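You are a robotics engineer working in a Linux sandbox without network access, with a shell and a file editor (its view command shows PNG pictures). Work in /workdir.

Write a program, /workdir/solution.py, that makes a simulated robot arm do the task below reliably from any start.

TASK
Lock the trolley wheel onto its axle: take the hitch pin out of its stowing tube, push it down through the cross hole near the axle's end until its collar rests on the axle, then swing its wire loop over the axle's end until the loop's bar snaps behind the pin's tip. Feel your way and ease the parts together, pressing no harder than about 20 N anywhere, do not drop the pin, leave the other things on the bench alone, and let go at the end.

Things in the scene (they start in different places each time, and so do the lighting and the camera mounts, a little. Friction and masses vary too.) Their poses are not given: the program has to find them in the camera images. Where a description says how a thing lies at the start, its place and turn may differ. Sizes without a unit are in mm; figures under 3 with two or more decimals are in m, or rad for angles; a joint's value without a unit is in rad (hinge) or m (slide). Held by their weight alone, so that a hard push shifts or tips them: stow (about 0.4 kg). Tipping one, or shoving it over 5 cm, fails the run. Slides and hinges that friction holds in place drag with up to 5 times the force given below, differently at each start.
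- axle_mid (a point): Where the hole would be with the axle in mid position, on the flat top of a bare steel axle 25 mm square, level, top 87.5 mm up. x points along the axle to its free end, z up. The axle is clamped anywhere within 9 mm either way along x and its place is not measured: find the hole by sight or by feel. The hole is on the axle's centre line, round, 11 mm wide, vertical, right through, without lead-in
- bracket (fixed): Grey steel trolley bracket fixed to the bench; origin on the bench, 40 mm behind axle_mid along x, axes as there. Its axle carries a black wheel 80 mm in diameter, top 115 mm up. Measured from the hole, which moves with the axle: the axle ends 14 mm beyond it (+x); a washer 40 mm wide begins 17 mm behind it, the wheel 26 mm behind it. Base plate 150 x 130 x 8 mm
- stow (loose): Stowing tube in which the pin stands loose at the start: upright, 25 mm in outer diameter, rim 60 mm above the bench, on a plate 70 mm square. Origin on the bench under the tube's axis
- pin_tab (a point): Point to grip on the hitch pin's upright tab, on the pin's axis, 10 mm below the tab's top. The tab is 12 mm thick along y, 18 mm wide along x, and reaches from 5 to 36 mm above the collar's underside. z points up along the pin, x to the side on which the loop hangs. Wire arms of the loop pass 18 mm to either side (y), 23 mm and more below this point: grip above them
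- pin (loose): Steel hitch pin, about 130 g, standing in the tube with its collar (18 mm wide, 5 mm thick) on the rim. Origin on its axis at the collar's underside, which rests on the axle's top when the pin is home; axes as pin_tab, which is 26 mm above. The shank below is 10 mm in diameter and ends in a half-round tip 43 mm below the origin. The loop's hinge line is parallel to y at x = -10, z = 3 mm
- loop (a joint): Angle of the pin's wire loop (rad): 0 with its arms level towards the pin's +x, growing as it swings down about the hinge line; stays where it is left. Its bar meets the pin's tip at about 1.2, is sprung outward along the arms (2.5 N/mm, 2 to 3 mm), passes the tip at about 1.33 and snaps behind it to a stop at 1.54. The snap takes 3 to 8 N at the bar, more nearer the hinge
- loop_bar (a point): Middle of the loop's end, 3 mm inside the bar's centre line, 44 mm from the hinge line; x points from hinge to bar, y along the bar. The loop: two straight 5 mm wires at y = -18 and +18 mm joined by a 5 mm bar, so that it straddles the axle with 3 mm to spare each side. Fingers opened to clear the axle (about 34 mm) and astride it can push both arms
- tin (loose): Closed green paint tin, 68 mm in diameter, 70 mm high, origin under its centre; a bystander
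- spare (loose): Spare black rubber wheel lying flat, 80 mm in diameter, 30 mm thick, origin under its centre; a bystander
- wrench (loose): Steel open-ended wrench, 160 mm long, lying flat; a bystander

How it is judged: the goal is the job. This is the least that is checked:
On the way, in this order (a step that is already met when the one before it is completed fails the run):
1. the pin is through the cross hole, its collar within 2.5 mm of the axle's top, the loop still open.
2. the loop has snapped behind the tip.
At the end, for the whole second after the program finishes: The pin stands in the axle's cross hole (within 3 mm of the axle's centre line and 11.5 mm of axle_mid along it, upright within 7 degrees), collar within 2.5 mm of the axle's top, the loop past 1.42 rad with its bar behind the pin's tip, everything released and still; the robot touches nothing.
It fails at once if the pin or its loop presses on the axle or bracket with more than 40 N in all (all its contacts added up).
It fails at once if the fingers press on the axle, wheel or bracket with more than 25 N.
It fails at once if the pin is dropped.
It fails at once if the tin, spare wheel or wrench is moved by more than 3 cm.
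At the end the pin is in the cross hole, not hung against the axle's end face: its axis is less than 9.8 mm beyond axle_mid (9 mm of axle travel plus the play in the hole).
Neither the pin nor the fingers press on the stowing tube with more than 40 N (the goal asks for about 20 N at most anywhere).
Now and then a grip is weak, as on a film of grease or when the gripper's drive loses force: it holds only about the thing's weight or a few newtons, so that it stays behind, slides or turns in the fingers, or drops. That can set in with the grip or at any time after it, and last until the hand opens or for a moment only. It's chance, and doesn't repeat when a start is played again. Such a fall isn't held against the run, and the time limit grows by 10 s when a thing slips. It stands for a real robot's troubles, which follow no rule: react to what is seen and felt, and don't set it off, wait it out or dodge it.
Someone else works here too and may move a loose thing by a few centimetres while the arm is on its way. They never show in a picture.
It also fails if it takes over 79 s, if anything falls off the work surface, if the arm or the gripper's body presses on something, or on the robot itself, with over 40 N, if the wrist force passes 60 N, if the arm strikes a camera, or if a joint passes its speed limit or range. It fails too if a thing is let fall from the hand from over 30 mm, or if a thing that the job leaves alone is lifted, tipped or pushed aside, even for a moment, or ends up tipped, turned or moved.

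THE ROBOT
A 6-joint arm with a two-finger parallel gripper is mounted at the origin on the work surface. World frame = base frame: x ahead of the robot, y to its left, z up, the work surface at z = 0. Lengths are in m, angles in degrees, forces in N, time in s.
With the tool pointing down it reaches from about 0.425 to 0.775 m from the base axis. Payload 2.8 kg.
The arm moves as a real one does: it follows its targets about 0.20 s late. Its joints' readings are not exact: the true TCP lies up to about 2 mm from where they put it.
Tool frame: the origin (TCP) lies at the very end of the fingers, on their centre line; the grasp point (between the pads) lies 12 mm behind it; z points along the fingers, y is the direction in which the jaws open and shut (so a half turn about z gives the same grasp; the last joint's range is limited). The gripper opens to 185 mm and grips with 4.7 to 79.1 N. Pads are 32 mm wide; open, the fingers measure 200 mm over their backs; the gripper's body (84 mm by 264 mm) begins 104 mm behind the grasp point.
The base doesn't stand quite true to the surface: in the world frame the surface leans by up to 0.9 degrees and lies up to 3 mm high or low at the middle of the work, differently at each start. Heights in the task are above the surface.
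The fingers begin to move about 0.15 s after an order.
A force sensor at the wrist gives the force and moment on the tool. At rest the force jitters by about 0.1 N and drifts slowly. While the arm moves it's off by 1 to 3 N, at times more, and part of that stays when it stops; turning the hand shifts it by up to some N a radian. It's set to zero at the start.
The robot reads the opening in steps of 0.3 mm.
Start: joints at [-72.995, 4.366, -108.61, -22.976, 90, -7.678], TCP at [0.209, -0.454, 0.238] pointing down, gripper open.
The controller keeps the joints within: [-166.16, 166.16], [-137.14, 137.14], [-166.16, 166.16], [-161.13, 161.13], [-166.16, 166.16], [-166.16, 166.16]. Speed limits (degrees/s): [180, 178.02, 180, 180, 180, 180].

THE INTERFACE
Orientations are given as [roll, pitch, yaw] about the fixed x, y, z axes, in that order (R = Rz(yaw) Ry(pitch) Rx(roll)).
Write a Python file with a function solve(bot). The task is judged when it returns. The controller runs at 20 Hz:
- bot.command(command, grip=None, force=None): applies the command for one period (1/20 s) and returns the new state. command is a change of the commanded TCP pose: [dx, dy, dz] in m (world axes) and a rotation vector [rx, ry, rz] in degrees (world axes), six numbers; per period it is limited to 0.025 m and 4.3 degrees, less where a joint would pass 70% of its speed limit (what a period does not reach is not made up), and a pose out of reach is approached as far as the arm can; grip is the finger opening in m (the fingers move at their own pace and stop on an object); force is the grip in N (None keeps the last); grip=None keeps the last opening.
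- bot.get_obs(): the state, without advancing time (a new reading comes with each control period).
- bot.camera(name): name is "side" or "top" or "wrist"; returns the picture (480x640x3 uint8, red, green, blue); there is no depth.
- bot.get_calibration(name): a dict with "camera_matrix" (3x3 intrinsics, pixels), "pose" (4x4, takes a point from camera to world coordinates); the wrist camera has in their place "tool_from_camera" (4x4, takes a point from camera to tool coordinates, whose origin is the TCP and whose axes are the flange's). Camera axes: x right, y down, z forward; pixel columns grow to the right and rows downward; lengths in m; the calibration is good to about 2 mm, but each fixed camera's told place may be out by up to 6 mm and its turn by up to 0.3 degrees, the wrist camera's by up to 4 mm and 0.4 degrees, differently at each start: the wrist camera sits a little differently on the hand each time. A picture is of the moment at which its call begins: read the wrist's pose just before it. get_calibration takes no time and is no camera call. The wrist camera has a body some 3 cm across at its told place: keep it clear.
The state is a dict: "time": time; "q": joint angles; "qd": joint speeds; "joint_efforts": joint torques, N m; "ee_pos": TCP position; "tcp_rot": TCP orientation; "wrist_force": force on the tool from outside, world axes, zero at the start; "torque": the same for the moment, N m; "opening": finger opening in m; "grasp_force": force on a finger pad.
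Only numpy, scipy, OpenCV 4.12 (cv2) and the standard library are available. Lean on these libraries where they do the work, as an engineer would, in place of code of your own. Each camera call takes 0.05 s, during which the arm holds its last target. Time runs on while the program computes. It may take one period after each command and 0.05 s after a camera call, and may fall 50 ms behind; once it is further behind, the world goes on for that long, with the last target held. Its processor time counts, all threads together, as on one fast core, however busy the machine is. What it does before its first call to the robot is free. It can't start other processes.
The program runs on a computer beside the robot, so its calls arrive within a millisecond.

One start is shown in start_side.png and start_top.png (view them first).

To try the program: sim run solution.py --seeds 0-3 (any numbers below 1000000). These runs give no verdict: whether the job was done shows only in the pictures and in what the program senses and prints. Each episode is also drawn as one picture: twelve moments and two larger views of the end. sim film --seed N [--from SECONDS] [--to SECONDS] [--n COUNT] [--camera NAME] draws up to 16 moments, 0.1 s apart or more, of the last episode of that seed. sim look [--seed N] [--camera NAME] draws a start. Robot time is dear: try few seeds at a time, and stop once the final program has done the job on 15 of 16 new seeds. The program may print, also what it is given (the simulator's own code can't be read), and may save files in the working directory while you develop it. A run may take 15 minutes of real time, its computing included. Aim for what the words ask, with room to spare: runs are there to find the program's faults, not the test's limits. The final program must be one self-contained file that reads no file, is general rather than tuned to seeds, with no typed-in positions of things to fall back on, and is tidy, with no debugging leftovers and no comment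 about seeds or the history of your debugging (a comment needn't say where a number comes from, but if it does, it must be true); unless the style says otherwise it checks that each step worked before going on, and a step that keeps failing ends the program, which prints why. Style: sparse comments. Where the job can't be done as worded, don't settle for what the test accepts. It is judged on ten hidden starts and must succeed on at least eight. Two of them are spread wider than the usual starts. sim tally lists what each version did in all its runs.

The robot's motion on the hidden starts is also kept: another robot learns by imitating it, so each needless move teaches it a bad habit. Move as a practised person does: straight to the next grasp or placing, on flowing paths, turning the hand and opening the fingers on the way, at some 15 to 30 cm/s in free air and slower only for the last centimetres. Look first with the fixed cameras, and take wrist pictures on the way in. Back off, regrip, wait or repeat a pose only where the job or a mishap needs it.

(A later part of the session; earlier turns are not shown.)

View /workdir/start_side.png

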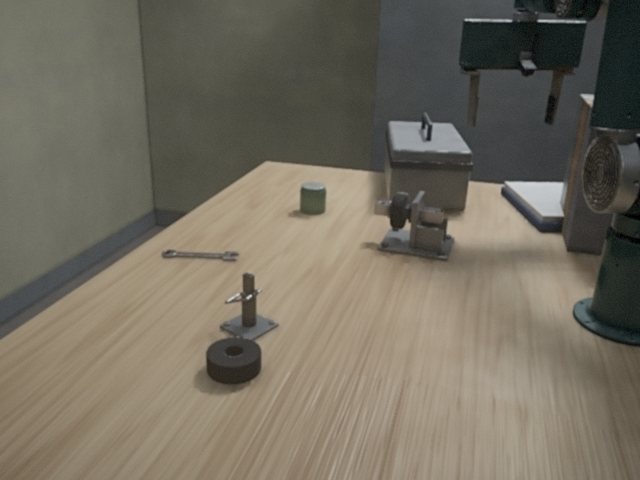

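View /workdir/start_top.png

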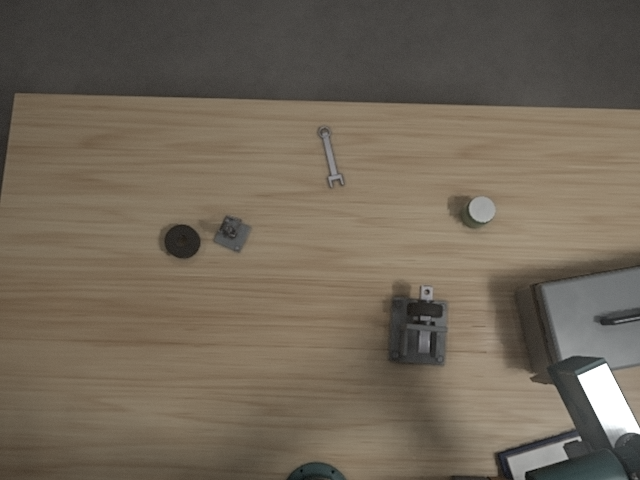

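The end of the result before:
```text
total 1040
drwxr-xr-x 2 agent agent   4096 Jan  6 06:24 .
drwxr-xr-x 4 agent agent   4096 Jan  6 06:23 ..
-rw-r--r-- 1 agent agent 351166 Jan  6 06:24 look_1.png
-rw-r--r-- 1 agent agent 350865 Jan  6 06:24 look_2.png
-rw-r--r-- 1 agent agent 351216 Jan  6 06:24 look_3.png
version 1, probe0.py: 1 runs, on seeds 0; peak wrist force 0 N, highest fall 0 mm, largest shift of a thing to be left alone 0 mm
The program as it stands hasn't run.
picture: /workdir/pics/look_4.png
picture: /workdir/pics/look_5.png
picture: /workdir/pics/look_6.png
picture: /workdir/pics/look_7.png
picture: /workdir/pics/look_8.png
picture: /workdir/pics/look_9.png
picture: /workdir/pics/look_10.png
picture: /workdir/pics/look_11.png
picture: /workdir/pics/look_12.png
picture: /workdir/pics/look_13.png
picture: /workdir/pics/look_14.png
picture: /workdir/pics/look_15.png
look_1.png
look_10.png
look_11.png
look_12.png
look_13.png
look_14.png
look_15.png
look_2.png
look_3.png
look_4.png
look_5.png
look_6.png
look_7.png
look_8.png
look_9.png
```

```bash
cd /workdir; python3 -c "
import cv2,numpy as np
I=[cv2.imread('pics/look_%d.png'%i) for i in range(4,16)]
cv2.imwrite('m.png',np.vstack([np.hstack(I[i*3:i*3+3]) for i in range(4)]))"
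```

View /workdir/m.png

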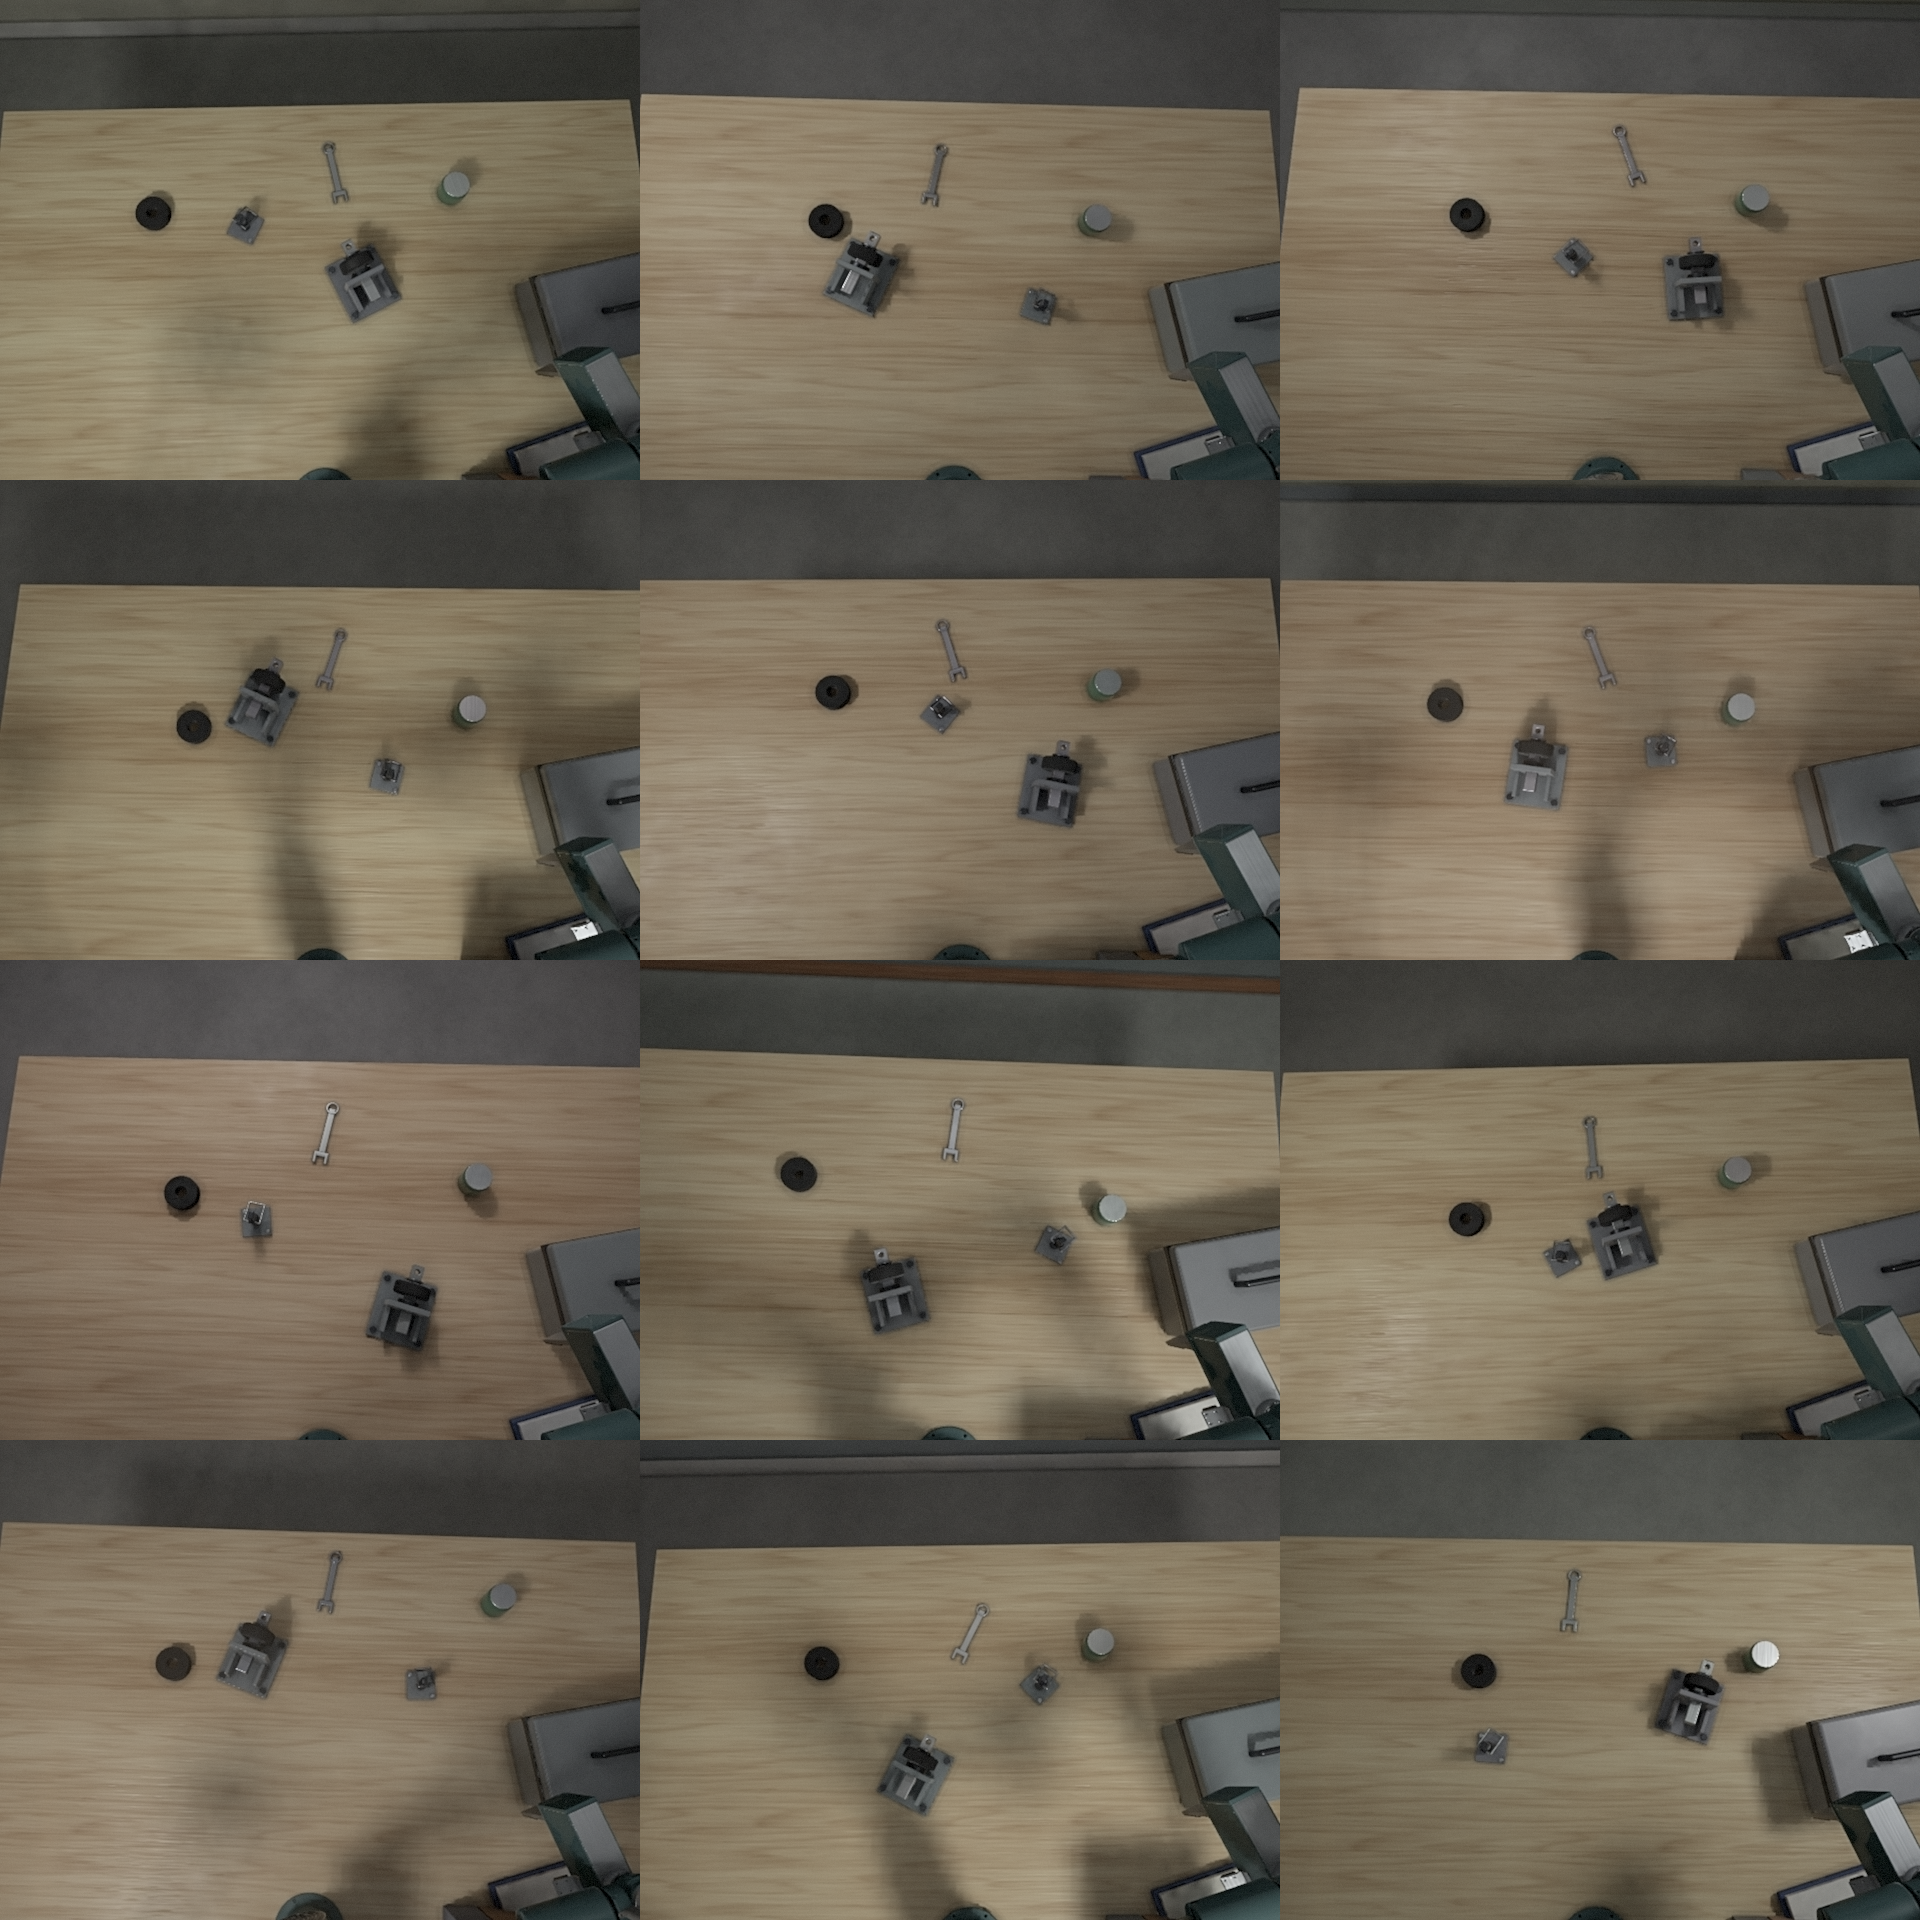

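```bash
cd /workdir; python3 -c "
import cv2,numpy as np
O=[]
for i in range(4,16):
    im=cv2.imread('pics/look_%d.png'%i)
    f=cv2.GaussianBlur(im.astype(np.float32),(0,0),0.7)
    s=(f[...,2]-f[...,0])/(f[...,2]+f[...,0]+20)
    m=np.median(s[150:400,100:500]); print(m)
    O.append(np.clip(s/m*160+40,0,255).astype(np.uint8)[100:420,80:560])
cv2.imwrite('m.png',np.vstack([np.hstack(O[i*3:i*3+3]) for i in range(4)]))"
cat > probe1.py <<'E'
import numpy as np, cv2, pickle, time, os
from scipy.spatial.transform import Rotation as Rot
def solve(bot):
    o=bot.get_obs(); L=[]
    D={'obs':o}
    for c in ('side','top','wrist'):
        D[c]=bot.camera(c); D[c+'_cal']=bot.get_calibration(c)
    f=cv2.GaussianBlur(D['top'].astype(np.float32),(0,0),0.7)
    s=(f[...,0]-f[...,2])/(f[...,2]+f[...,0]+20)
    m=(s<0.5*np.median(s[150:400,100:500])).astype(np.uint8)
    n,lab,st,ce=cv2.connectedComponentsWithStats(m)
    K=D['top_cal']['camera_matrix'];T=np.array(D['top_cal']['pose'])
    def bp(uv,z):
        d=T[:3,:3]@np.linalg.solve(K,[*uv,1]);return T[:3,3]+d*(z-T[2,3])/d[2]
    for i in range(1,n):
        if st[i,4]<500 or st[i,4]>6000: continue
        p=bp(ce[i],0.02); print(st[i],p,f[lab==i].mean())
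        if st[i,4]>3000 and abs(p[1])<.3 and p[0]>.3: br=p
        if 700<st[i,4]<1300 and st[i,2]<45 and st[i,3]<45 and abs(p[1])<.26 and f[lab==i].mean()>52: sw=p
    P=np.array(o['ee_pos']);R=Rot.from_euler('xyz',o['tcp_rot'],degrees=True)
    def go(p,yaw,grip=None,v=.25,shots=0):
        nonlocal P,R
        R1=Rot.from_euler('xyz',[180,0,yaw],degrees=True);p=np.array(p)
        rv=(R1*R.inv()).as_rotvec(degrees=True)
        n=int(max(np.linalg.norm(p-P)/v,np.linalg.norm(rv)/50)*20*1.5)+2
        u=np.linspace(0,1,n+1);u=u*u*(3-2*u)
        for k,du in enumerate(np.diff(u)):
            L.append(bot.command([*((p-P)*du),*(rv*du)],grip=grip))
            if shots and k%shots==shots-1: shot()
        P,R=p,R1
        for k in range(10): L.append(bot.command([0]*6))
        shot()
    S=[]
    def shot():
        o=bot.get_obs();S.append((o,bot.camera('wrist')))
    go([.42,-.2,.27],-20,.05)
    go([sw[0],sw[1],.22],0,.05,shots=8)
    go([sw[0],sw[1],.12],0,.034)
    go([sw[0],sw[1],.16],40,.034)
    go([sw[0],sw[1],.20],0,.034)
    go([br[0]+.04,br[1],.22],0,.012)
    go([br[0]+.04,br[1],.16],0,.06)
    go([br[0]+.12,br[1],.15],0,.06)
    go([br[0]+.0,br[1]+.08,.17],60,.06)
    D['S']=S;D['L']=L
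    n=len([f for f in os.listdir('d') if f.startswith('s1_')])
    pickle.dump(D,open('d/s1_%d.pkl'%n,'wb'))
E
sim run probe1.py --seeds 1-1
```

View /workdir/m.png

```text
0.14193699
0.13931185
0.1420168
0.14505406
0.13814023
0.14691728
0.14608864
0.14145339
0.14546064
0.13431174
0.14332195
0.13748619
seed 1: ran (19.5 s)
  peaks (forces smoothed over 0.04 s; joint_speed as a share of its limit): {'wrist_N': 1.77, 'joint_speed': 0.25}
  printed:
    [439 171  31  32 726] [ 0.71232698 -0.31726249  0.02      ] 101.70283
    [138 199  30  29 659] [0.66226313 0.40852759 0.02      ] 30.457228
    [228 209  35  35 796] [0.62649597 0.18640134 0.02      ] 72.71302
    [ 326  240   74   82 3539] [ 0.48630133 -0.08713743  0.02      ] 69.100006
seed 1 drawn, picture: /workdir/pics/film_2_1.png
1 run
```

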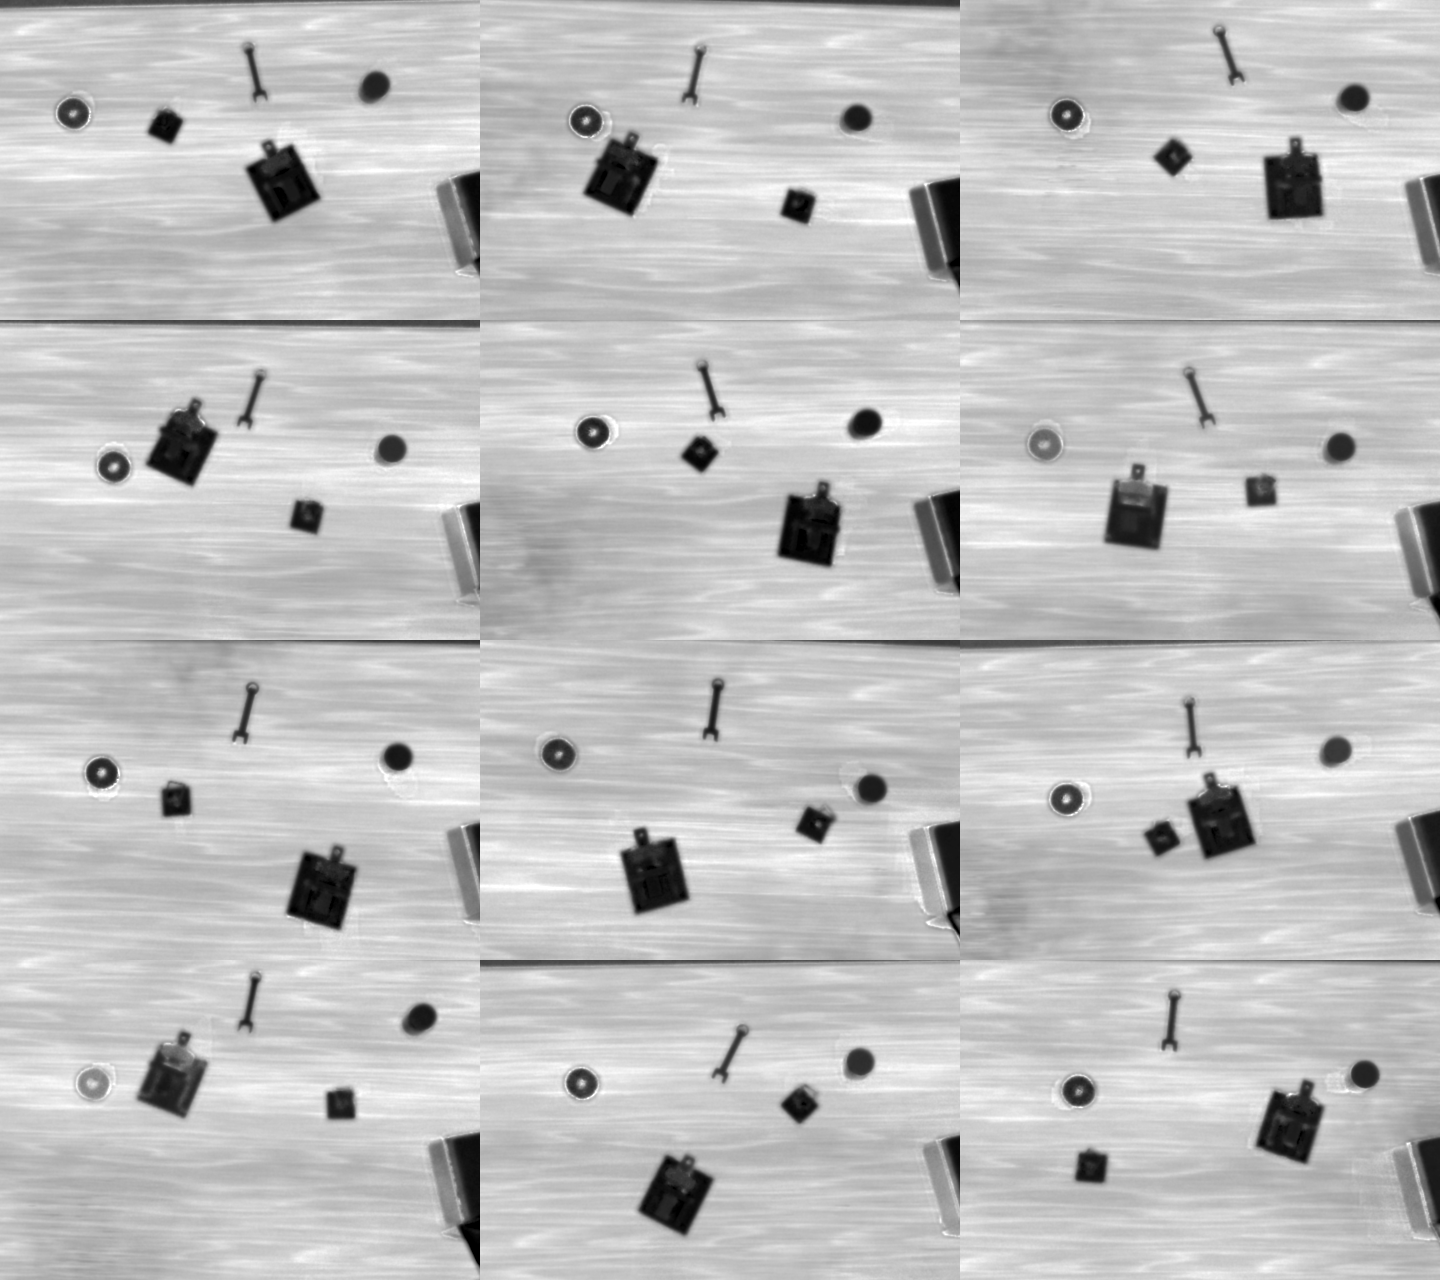

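```bash
cd /workdir; python3 -c "
import cv2,numpy as np,pickle
D=pickle.load(open('d/s1_0.pkl','rb'))
I=[s[1][...,::-1] for s in D['S']];print(len(I))
for s in D['S']:print(s[0]['time'],s[0]['ee_pos'].round(4),s[0]['tcp_rot'].round(2),s[0]['opening'],s[0]['wrist_force'].round(2))
I+=[I[0]*0]*4
cv2.imwrite('m.png',np.vstack([np.hstack(I[i*3:i*3+3]) for i in range(5)]))"
```

View /workdir/m.png

```text
15
2.7 [ 0.4198 -0.2007  0.2707] [ 1.7998e+02 -1.0000e-01 -2.0040e+01] 0.04992 [1.31 2.51 0.04]
3.15 [ 0.424  -0.1921  0.2696] [-1.7999e+02  3.0000e-02 -1.9520e+01] 0.04992 [1.43 2.11 0.39]
3.6 [ 0.4484 -0.1492  0.265 ] [179.97  -0.19 -17.32] 0.04992 [ 1.33  2.12 -0.74]
4.05 [ 0.484  -0.0775  0.2527] [-179.99    0.21  -13.63] 0.04992 [1.52 3.35 0.29]
4.5 [0.5285 0.006  0.2418] [179.99   0.23  -9.28] 0.04992 [1.47 3.57 0.71]
4.95 [0.5735 0.0876 0.2324] [-1.7999e+02 -9.0000e-02 -5.0300e+00] 0.04992 [1.07 2.82 0.1 ]
5.4 [0.6077 0.1522 0.2239] [-1.7998e+02 -1.0000e-01 -1.6900e+00] 0.04992 [ 1.23  3.37 -0.46]
6.25 [0.6266 0.1858 0.221 ] [-1.7998e+02 -1.2000e-01 -2.0000e-02] 0.04992 [1.21 3.81 0.1 ]
7.5 [0.6271 0.1861 0.1219] [-179.99   -0.19   -0.  ] 0.034008 [1.24 3.76 0.31]
9.35 [0.6264 0.1859 0.1601] [ 1.7995e+02 -3.0000e-02  3.9990e+01] 0.034008 [-0.05  5.8   0.  ]
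11.2 [0.6266 0.1861 0.2007] [-1.7997e+02 -9.0000e-02  4.0000e-02] 0.034008 [ 1.55  3.76 -0.05]
13.6 [ 0.527  -0.0874  0.221 ] [ 1.7996e+02 -1.9000e-01  3.0000e-02] 0.011856 [1.52 3.8  0.15]
14.6 [ 0.5266 -0.0877  0.1619] [179.96  -0.18   0.  ] 0.059904 [ 1.48  3.87 -0.05]
15.7 [ 0.606  -0.0881  0.1511] [ 1.7997e+02 -1.5000e-01 -2.0000e-02] 0.059904 [ 1.29  3.46 -0.15]
18.15 [ 0.4865 -0.0078  0.1706] [-1.800e+02 -7.000e-02  5.997e+01] 0.059904 [-0.92  6.32 -0.08]
```

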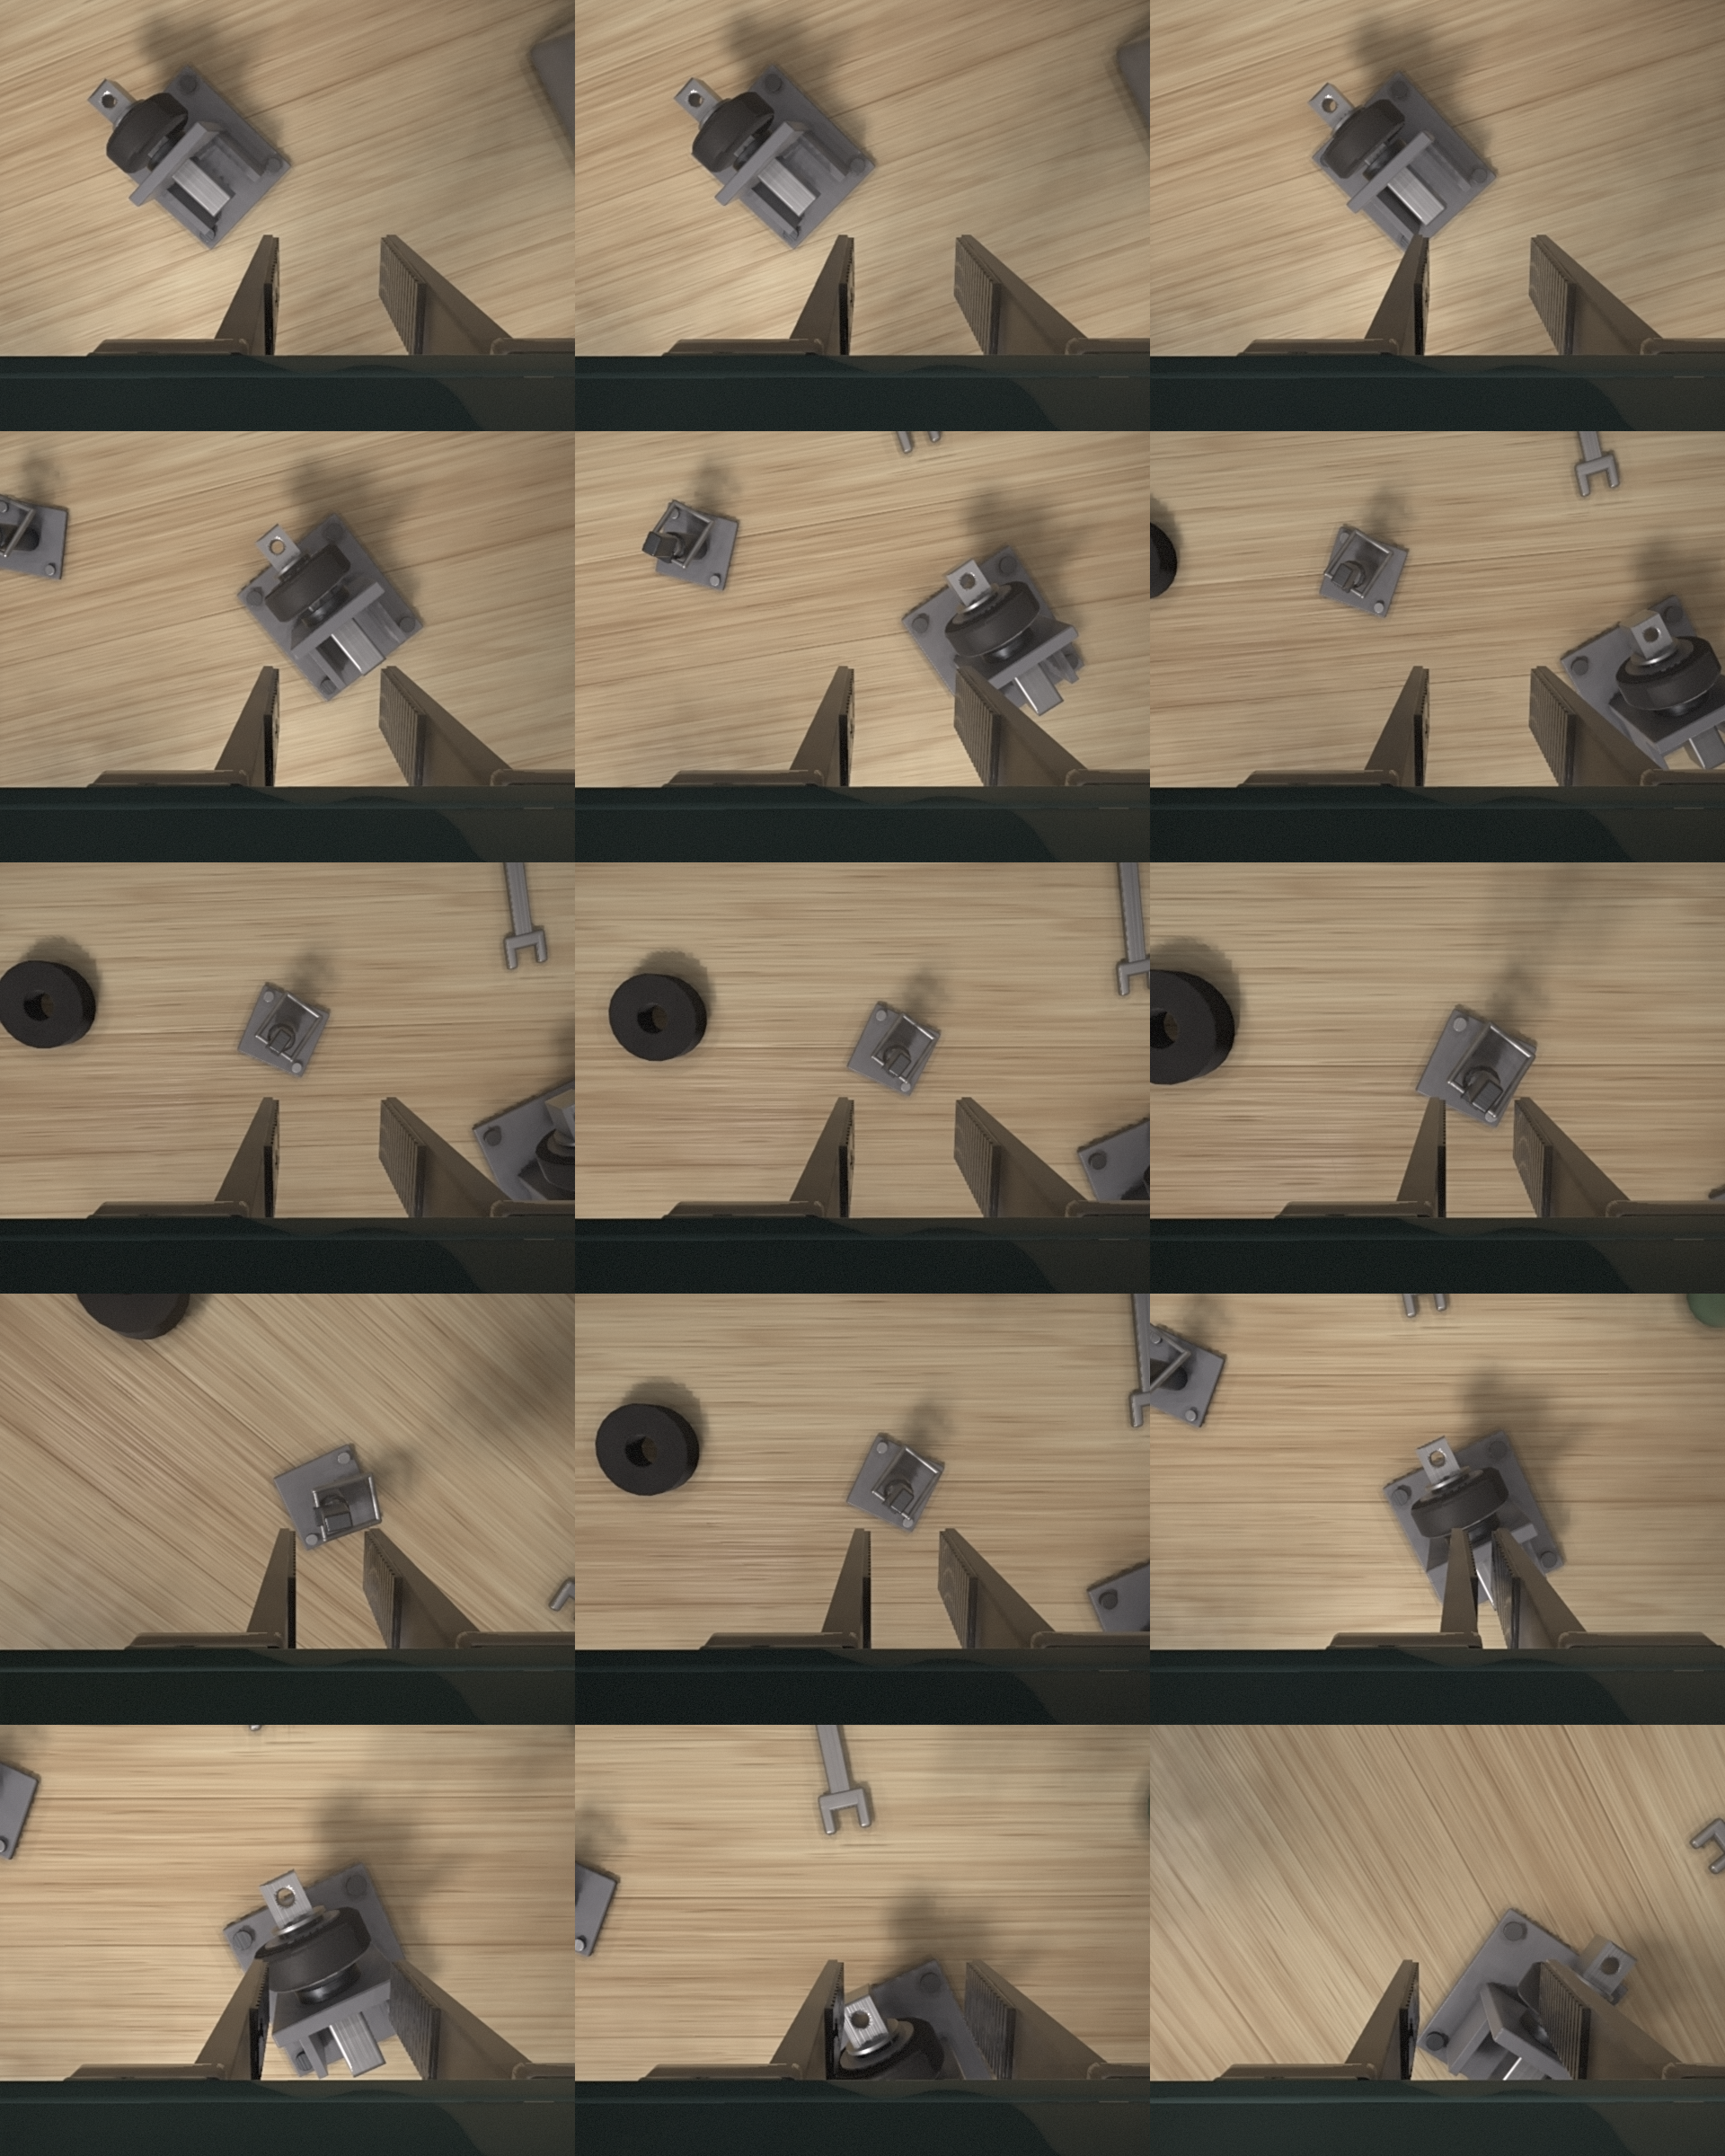

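```bash
cd /workdir; python3 -c "
import cv2,numpy as np,pickle
D=pickle.load(open('d/s1_0.pkl','rb'))
I=[s[1][...,::-1] for s in D['S']]
print(D['wrist_cal'])
def c(i,u,v,r=80): return cv2.resize(I[i][v-r:v+r,u-r:u+r],(640,640),interpolation=cv2.INTER_CUBIC)
cv2.imwrite('m.png',np.vstack([np.hstack([c(4,125,125),c(7,355,205),c(8,365,230)]),np.hstack([c(9,370,230),c(12,330,210),c(13,330,320)])]))"
```

View /workdir/m.png

```text
{'camera_matrix': array([[489.67518915,   0.        , 327.84908217],
       [  0.        , 489.67518915, 241.76050699],
       [  0.        ,   0.        ,   1.        ]]), 'tool_from_camera': array([[-1.04441636e-03, -9.78949602e-01, -2.04099452e-01,
         6.54875763e-02],
       [ 9.99999175e-01, -8.69842361e-04, -9.45047433e-04,
        -1.96335328e-02],
       [ 7.47619459e-04, -2.04100271e-01,  9.78949703e-01,
        -2.10506325e-01],
       [ 0.00000000e+00,  0.00000000e+00,  0.00000000e+00,
         1.00000000e+00]])}
```

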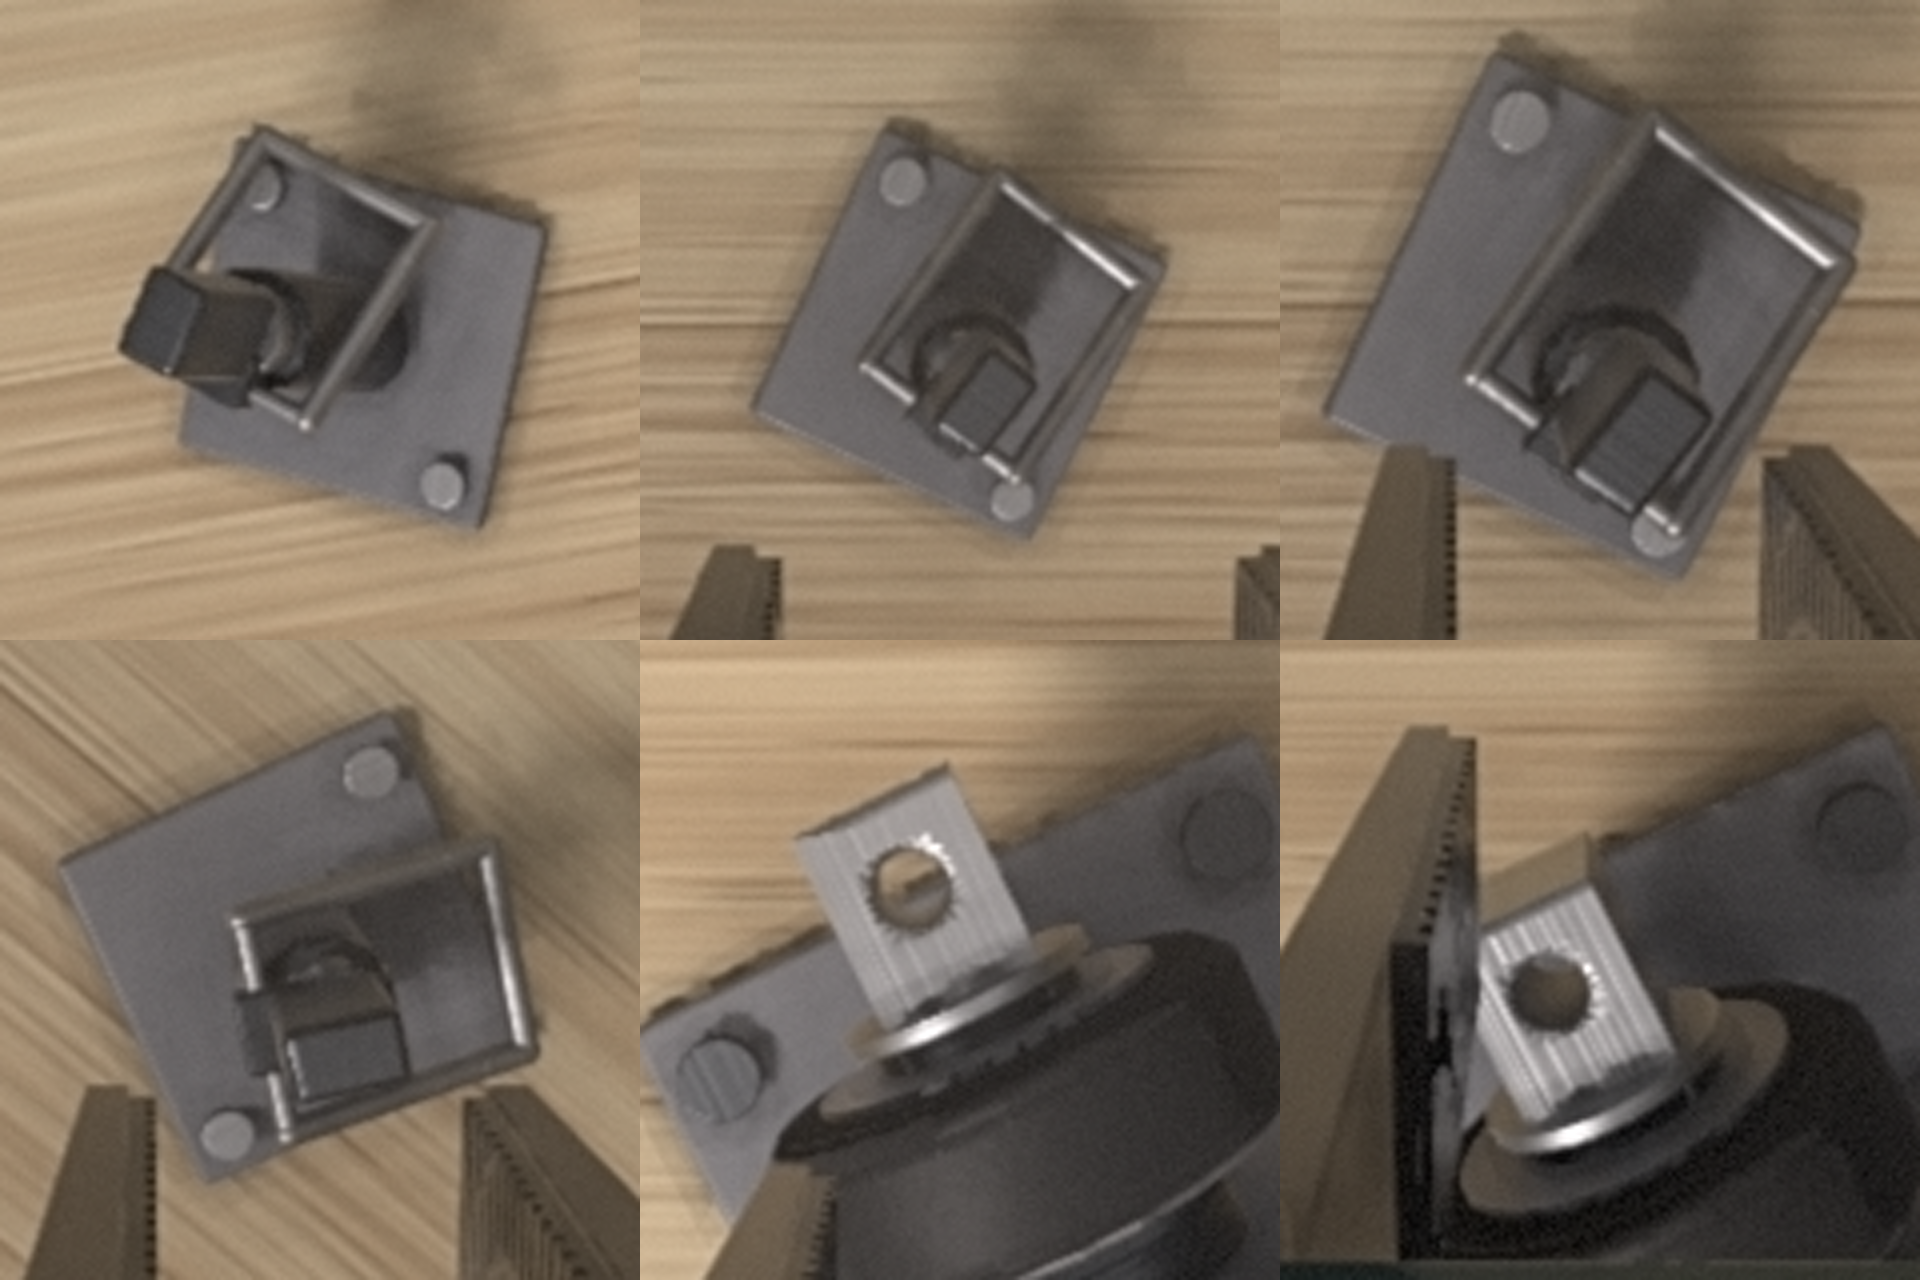

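```bash
cd /workdir; python3 -c "
import cv2,numpy as np,pickle
np.set_printoptions(precision=4,suppress=True,linewidth=200)
D=pickle.load(open('d/s1_0.pkl','rb'))
for o in D['L'][95:150]: print(round(o['time'],2),o['ee_pos'],o['tcp_rot'].round(2),o['wrist_force'].round(2),o['torque'].round(3),round(o['opening'],4))
for o in D['L'][:25]: print(round(o['time'],2),round(o['opening'],4),end='; ')
I=[s[1][...,::-1] for s in D['S']]
D0=pickle.load(open('d/s0_0.pkl','rb'))
a=np.hstack([D['wrist'],D0['wrist']])[...,::-1]
b=cv2.resize(I[10][240:420,230:550],None,fx=4,fy=4,interpolation=cv2.INTER_CUBIC)
cv2.imwrite('m.png',np.vstack([a,b]))"
```

View /workdir/m.png

```text
5.25 [0.5971 0.1323 0.2264] [-179.99   -0.09   -2.73] [ 1.29  3.92 -0.93] [ 0.028 -0.013  0.064] 0.0499
5.3 [0.6008 0.1392 0.2256] [-179.98   -0.11   -2.37] [1.21 3.19 0.35] [ 0.037 -0.025  0.06 ] 0.0499
5.35 [0.6044 0.1459 0.2248] [-179.98   -0.11   -2.02] [1.3  2.95 0.1 ] [ 0.054 -0.024  0.054] 0.0499
5.4 [0.6077 0.1522 0.2239] [-179.98   -0.1    -1.69] [ 1.23  3.37 -0.46] [ 0.061 -0.028  0.062] 0.0499
5.5 [0.6136 0.1635 0.2223] [-179.98   -0.09   -1.1 ] [ 1.68  4.03 -0.06] [ 0.102 -0.042  0.065] 0.0499
5.55 [0.6157 0.1676 0.2217] [-179.99   -0.06   -0.9 ] [1.96 3.84 0.09] [ 0.068 -0.039  0.07 ] 0.0499
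5.6 [0.6177 0.1711 0.2214] [-179.99   -0.05   -0.72] [ 1.28  4.23 -0.43] [ 0.05  -0.021  0.064] 0.0499
5.65 [0.6196 0.1743 0.2214] [-179.99   -0.07   -0.57] [ 1.76  3.86 -0.5 ] [ 0.048 -0.02   0.065] 0.0499
5.7 [0.6215 0.1773 0.2215] [-179.98   -0.11   -0.43] [ 1.26  3.67 -0.25] [ 0.056 -0.028  0.06 ] 0.0499
5.75 [0.6231 0.1799 0.2214] [-179.98   -0.13   -0.31] [ 1.65  4.61 -0.12] [ 0.07  -0.03   0.057] 0.0499
5.8 [0.6244 0.1819 0.2212] [-179.98   -0.13   -0.2 ] [ 1.68  4.01 -0.07] [ 0.064 -0.031  0.066] 0.0499
5.85 [0.6252 0.1835 0.221 ] [-179.98   -0.12   -0.12] [ 1.48  4.02 -0.09] [ 0.067 -0.031  0.073] 0.0499
5.9 [0.6258 0.1845 0.2208] [-179.98   -0.11   -0.07] [ 1.28  4.11 -0.09] [ 0.062 -0.028  0.069] 0.0499
5.95 [0.6261 0.185  0.2208] [-179.98   -0.11   -0.05] [ 1.16  3.98 -0.21] [ 0.054 -0.02   0.065] 0.0499
6.0 [0.6263 0.1854 0.2208] [-179.98   -0.11   -0.04] [0.95 3.55 0.07] [ 0.046 -0.01   0.065] 0.0499
6.05 [0.6264 0.1856 0.2209] [-179.98   -0.11   -0.03] [1.38 3.73 0.1 ] [ 0.031 -0.01   0.057] 0.0499
6.1 [0.6265 0.1857 0.2209] [-179.98   -0.12   -0.03] [1.24 3.77 0.2 ] [ 0.042 -0.006  0.061] 0.0499
6.15 [0.6265 0.1858 0.2209] [-179.98   -0.12   -0.02] [1.28 3.74 0.03] [ 0.035 -0.015  0.063] 0.0499
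6.2 [0.6266 0.1858 0.221 ] [-179.98   -0.12   -0.02] [1.22 3.81 0.1 ] [ 0.033 -0.011  0.061] 0.0499
6.25 [0.6266 0.1858 0.221 ] [-179.98   -0.12   -0.02] [1.21 3.81 0.1 ] [ 0.045 -0.023  0.055] 0.0499
6.35 [0.6266 0.1859 0.2209] [-179.98   -0.12   -0.02] [ 1.16  3.6  -0.12] [ 0.04  -0.013  0.066] 0.0499
6.4 [0.6266 0.186  0.2208] [-179.98   -0.1    -0.01] [1.12 3.73 0.19] [ 0.034 -0.013  0.066] 0.0499
6.45 [0.6266 0.186  0.2205] [-179.98   -0.08   -0.01] [1.27 3.66 0.25] [0.043 0.001 0.076] 0.0499
6.5 [0.6273 0.1862 0.2201] [-179.97   -0.17   -0.  ] [1.21 3.36 0.63] [0.02  0.015 0.069] 0.0459
6.55 [0.6287 0.1864 0.2185] [-179.92   -0.42   -0.  ] [1.61 4.27 2.28] [ 0.036 -0.043  0.061] 0.039
6.6 [0.629  0.1865 0.2139] [-179.91   -0.49   -0.  ] [1.47 3.87 1.22] [ 0.035 -0.025  0.063] 0.0359
6.65 [0.6288 0.1865 0.2072] [-179.92   -0.45    0.  ] [1.23 3.21 0.95] [0.026 0.002 0.068] 0.0346
6.7 [0.6286 0.1864 0.1989] [-179.93   -0.38   -0.  ] [0.36 2.39 1.12] [ 0.028 -0.002  0.061] 0.0343
6.75 [0.6286 0.1865 0.1898] [-179.94   -0.33    0.  ] [1.72 3.7  0.82] [ 0.038 -0.027  0.081] 0.034
6.8 [0.6285 0.1864 0.1801] [-179.94   -0.29   -0.  ] [ 0.86  4.19 -0.76] [ 0.036 -0.02   0.069] 0.034
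6.85 [0.6284 0.1864 0.17  ] [-179.95   -0.24   -0.  ] [ 1.34  4.13 -0.46] [ 0.048 -0.004  0.066] 0.034
6.9 [0.6281 0.1864 0.16  ] [-179.97   -0.18    0.  ] [ 1.47  3.63 -0.59] [ 0.04  -0.014  0.061] 0.034
6.95 [0.6279 0.1863 0.1504] [-179.98   -0.11    0.  ] [ 0.37  3.98 -0.25] [ 0.039 -0.025  0.068] 0.034
7.0 [0.6275 0.1863 0.1418] [-179.99   -0.04    0.  ] [ 1.15  3.56 -0.82] [ 0.035 -0.023  0.069] 0.034
7.05 [0.6271 0.1862 0.1346] [179.99   0.04   0.  ] [ 1.85  3.75 -1.35] [ 0.026 -0.025  0.07 ] 0.034
7.1 [0.6267 0.1861 0.1291] [179.98   0.09  -0.  ] [ 1.04  3.97 -1.06] [ 0.037 -0.024  0.061] 0.034
7.15 [0.6266 0.1861 0.1256] [179.98   0.08   0.  ] [ 1.21  4.32 -0.86] [ 0.032 -0.014  0.064] 0.034
7.2 [0.6268 0.1861 0.1238] [180.     0.02  -0.  ] [ 1.09  3.75 -0.71] [ 0.029 -0.022  0.061] 0.034
7.25 [0.627  0.1861 0.123 ] [179.99  -0.07   0.  ] [ 1.28  3.55 -0.26] [ 0.027 -0.021  0.072] 0.034
7.3 [0.6272 0.1861 0.1227] [179.99  -0.14  -0.  ] [ 1.27  3.53 -0.15] [ 0.029 -0.006  0.063] 0.034
7.35 [0.6273 0.1861 0.1225] [-179.99   -0.18   -0.  ] [1.13 3.55 0.19] [ 0.03  -0.019  0.054] 0.034
7.4 [0.6273 0.1861 0.1224] [-179.99   -0.2    -0.  ] [1.39 3.61 0.19] [ 0.032 -0.004  0.064] 0.034
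7.45 [0.6272 0.1861 0.1221] [-179.99   -0.2     0.  ] [1.4  3.72 0.22] [ 0.033 -0.013  0.066] 0.034
7.5 [0.6271 0.1861 0.1219] [-179.99   -0.19   -0.  ] [1.24 3.76 0.31] [ 0.036 -0.02   0.058] 0.034
7.6 [0.6269 0.186  0.1214] [180.    -0.16   0.  ] [1.37 3.8  0.07] [ 0.042 -0.013  0.075] 0.034
7.65 [0.6268 0.186  0.1213] [180.    -0.14  -0.  ] [1.38 3.62 0.07] [ 0.034 -0.015  0.07 ] 0.034
7.7 [0.6268 0.186  0.1212] [180.    -0.14   0.  ] [1.42 3.61 0.07] [ 0.036 -0.002  0.067] 0.034
7.75 [0.6268 0.186  0.1212] [180.    -0.14   0.18] [1.3  3.35 0.36] [ 0.037 -0.003  0.068] 0.034
7.8 [0.6268 0.186  0.1212] [180.    -0.14   0.67] [1.16 3.67 0.61] [ 0.034 -0.013  0.063] 0.034
7.85 [0.6268 0.186  0.1212] [179.99  -0.14   1.36] [1.08 4.1  0.12] [ 0.029 -0.011  0.056] 0.034
7.9 [0.6265 0.1859 0.121 ] [179.98  -0.08   2.26] [1.46 3.9  0.73] [ 0.05  -0.051  0.063] 0.034
7.95 [0.6256 0.1858 0.1204] [179.96   0.1    3.37] [1.9  4.01 0.08] [ 0.039 -0.027  0.064] 0.034
8.0 [0.6247 0.1856 0.1204] [179.94   0.26   4.69] [1.12 4.26 0.05] [ 0.052 -0.023  0.062] 0.034
8.05 [0.624  0.1855 0.121 ] [179.94   0.37   6.22] [ 0.72  4.62 -0.89] [ 0.037 -0.013  0.065] 0.034
8.1 [0.6239 0.1855 0.1226] [179.95   0.38   7.91] [ 0.79  4.31 -0.02] [ 0.047 -0.017  0.063] 0.034
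0.2 0.1847; 0.25 0.1847; 0.3 0.1847; 0.35 0.1806; 0.4 0.1728; 0.45 0.1641; 0.5 0.1551; 0.55 0.1457; 0.6 0.1363; 0.65 0.127; 0.7 0.1176; 0.75 0.1083; 0.8 0.0989; 0.85 0.0892; 0.9 0.0799; 0.95 0.0705; 1.0 0.0612; 1.05 0.054; 1.1 0.0515; 1.15 0.0505; 1.2 0.0502; 1.25 0.0499; 1.3 0.0499; 1.35 0.0499; 1.4 0.0499;
```

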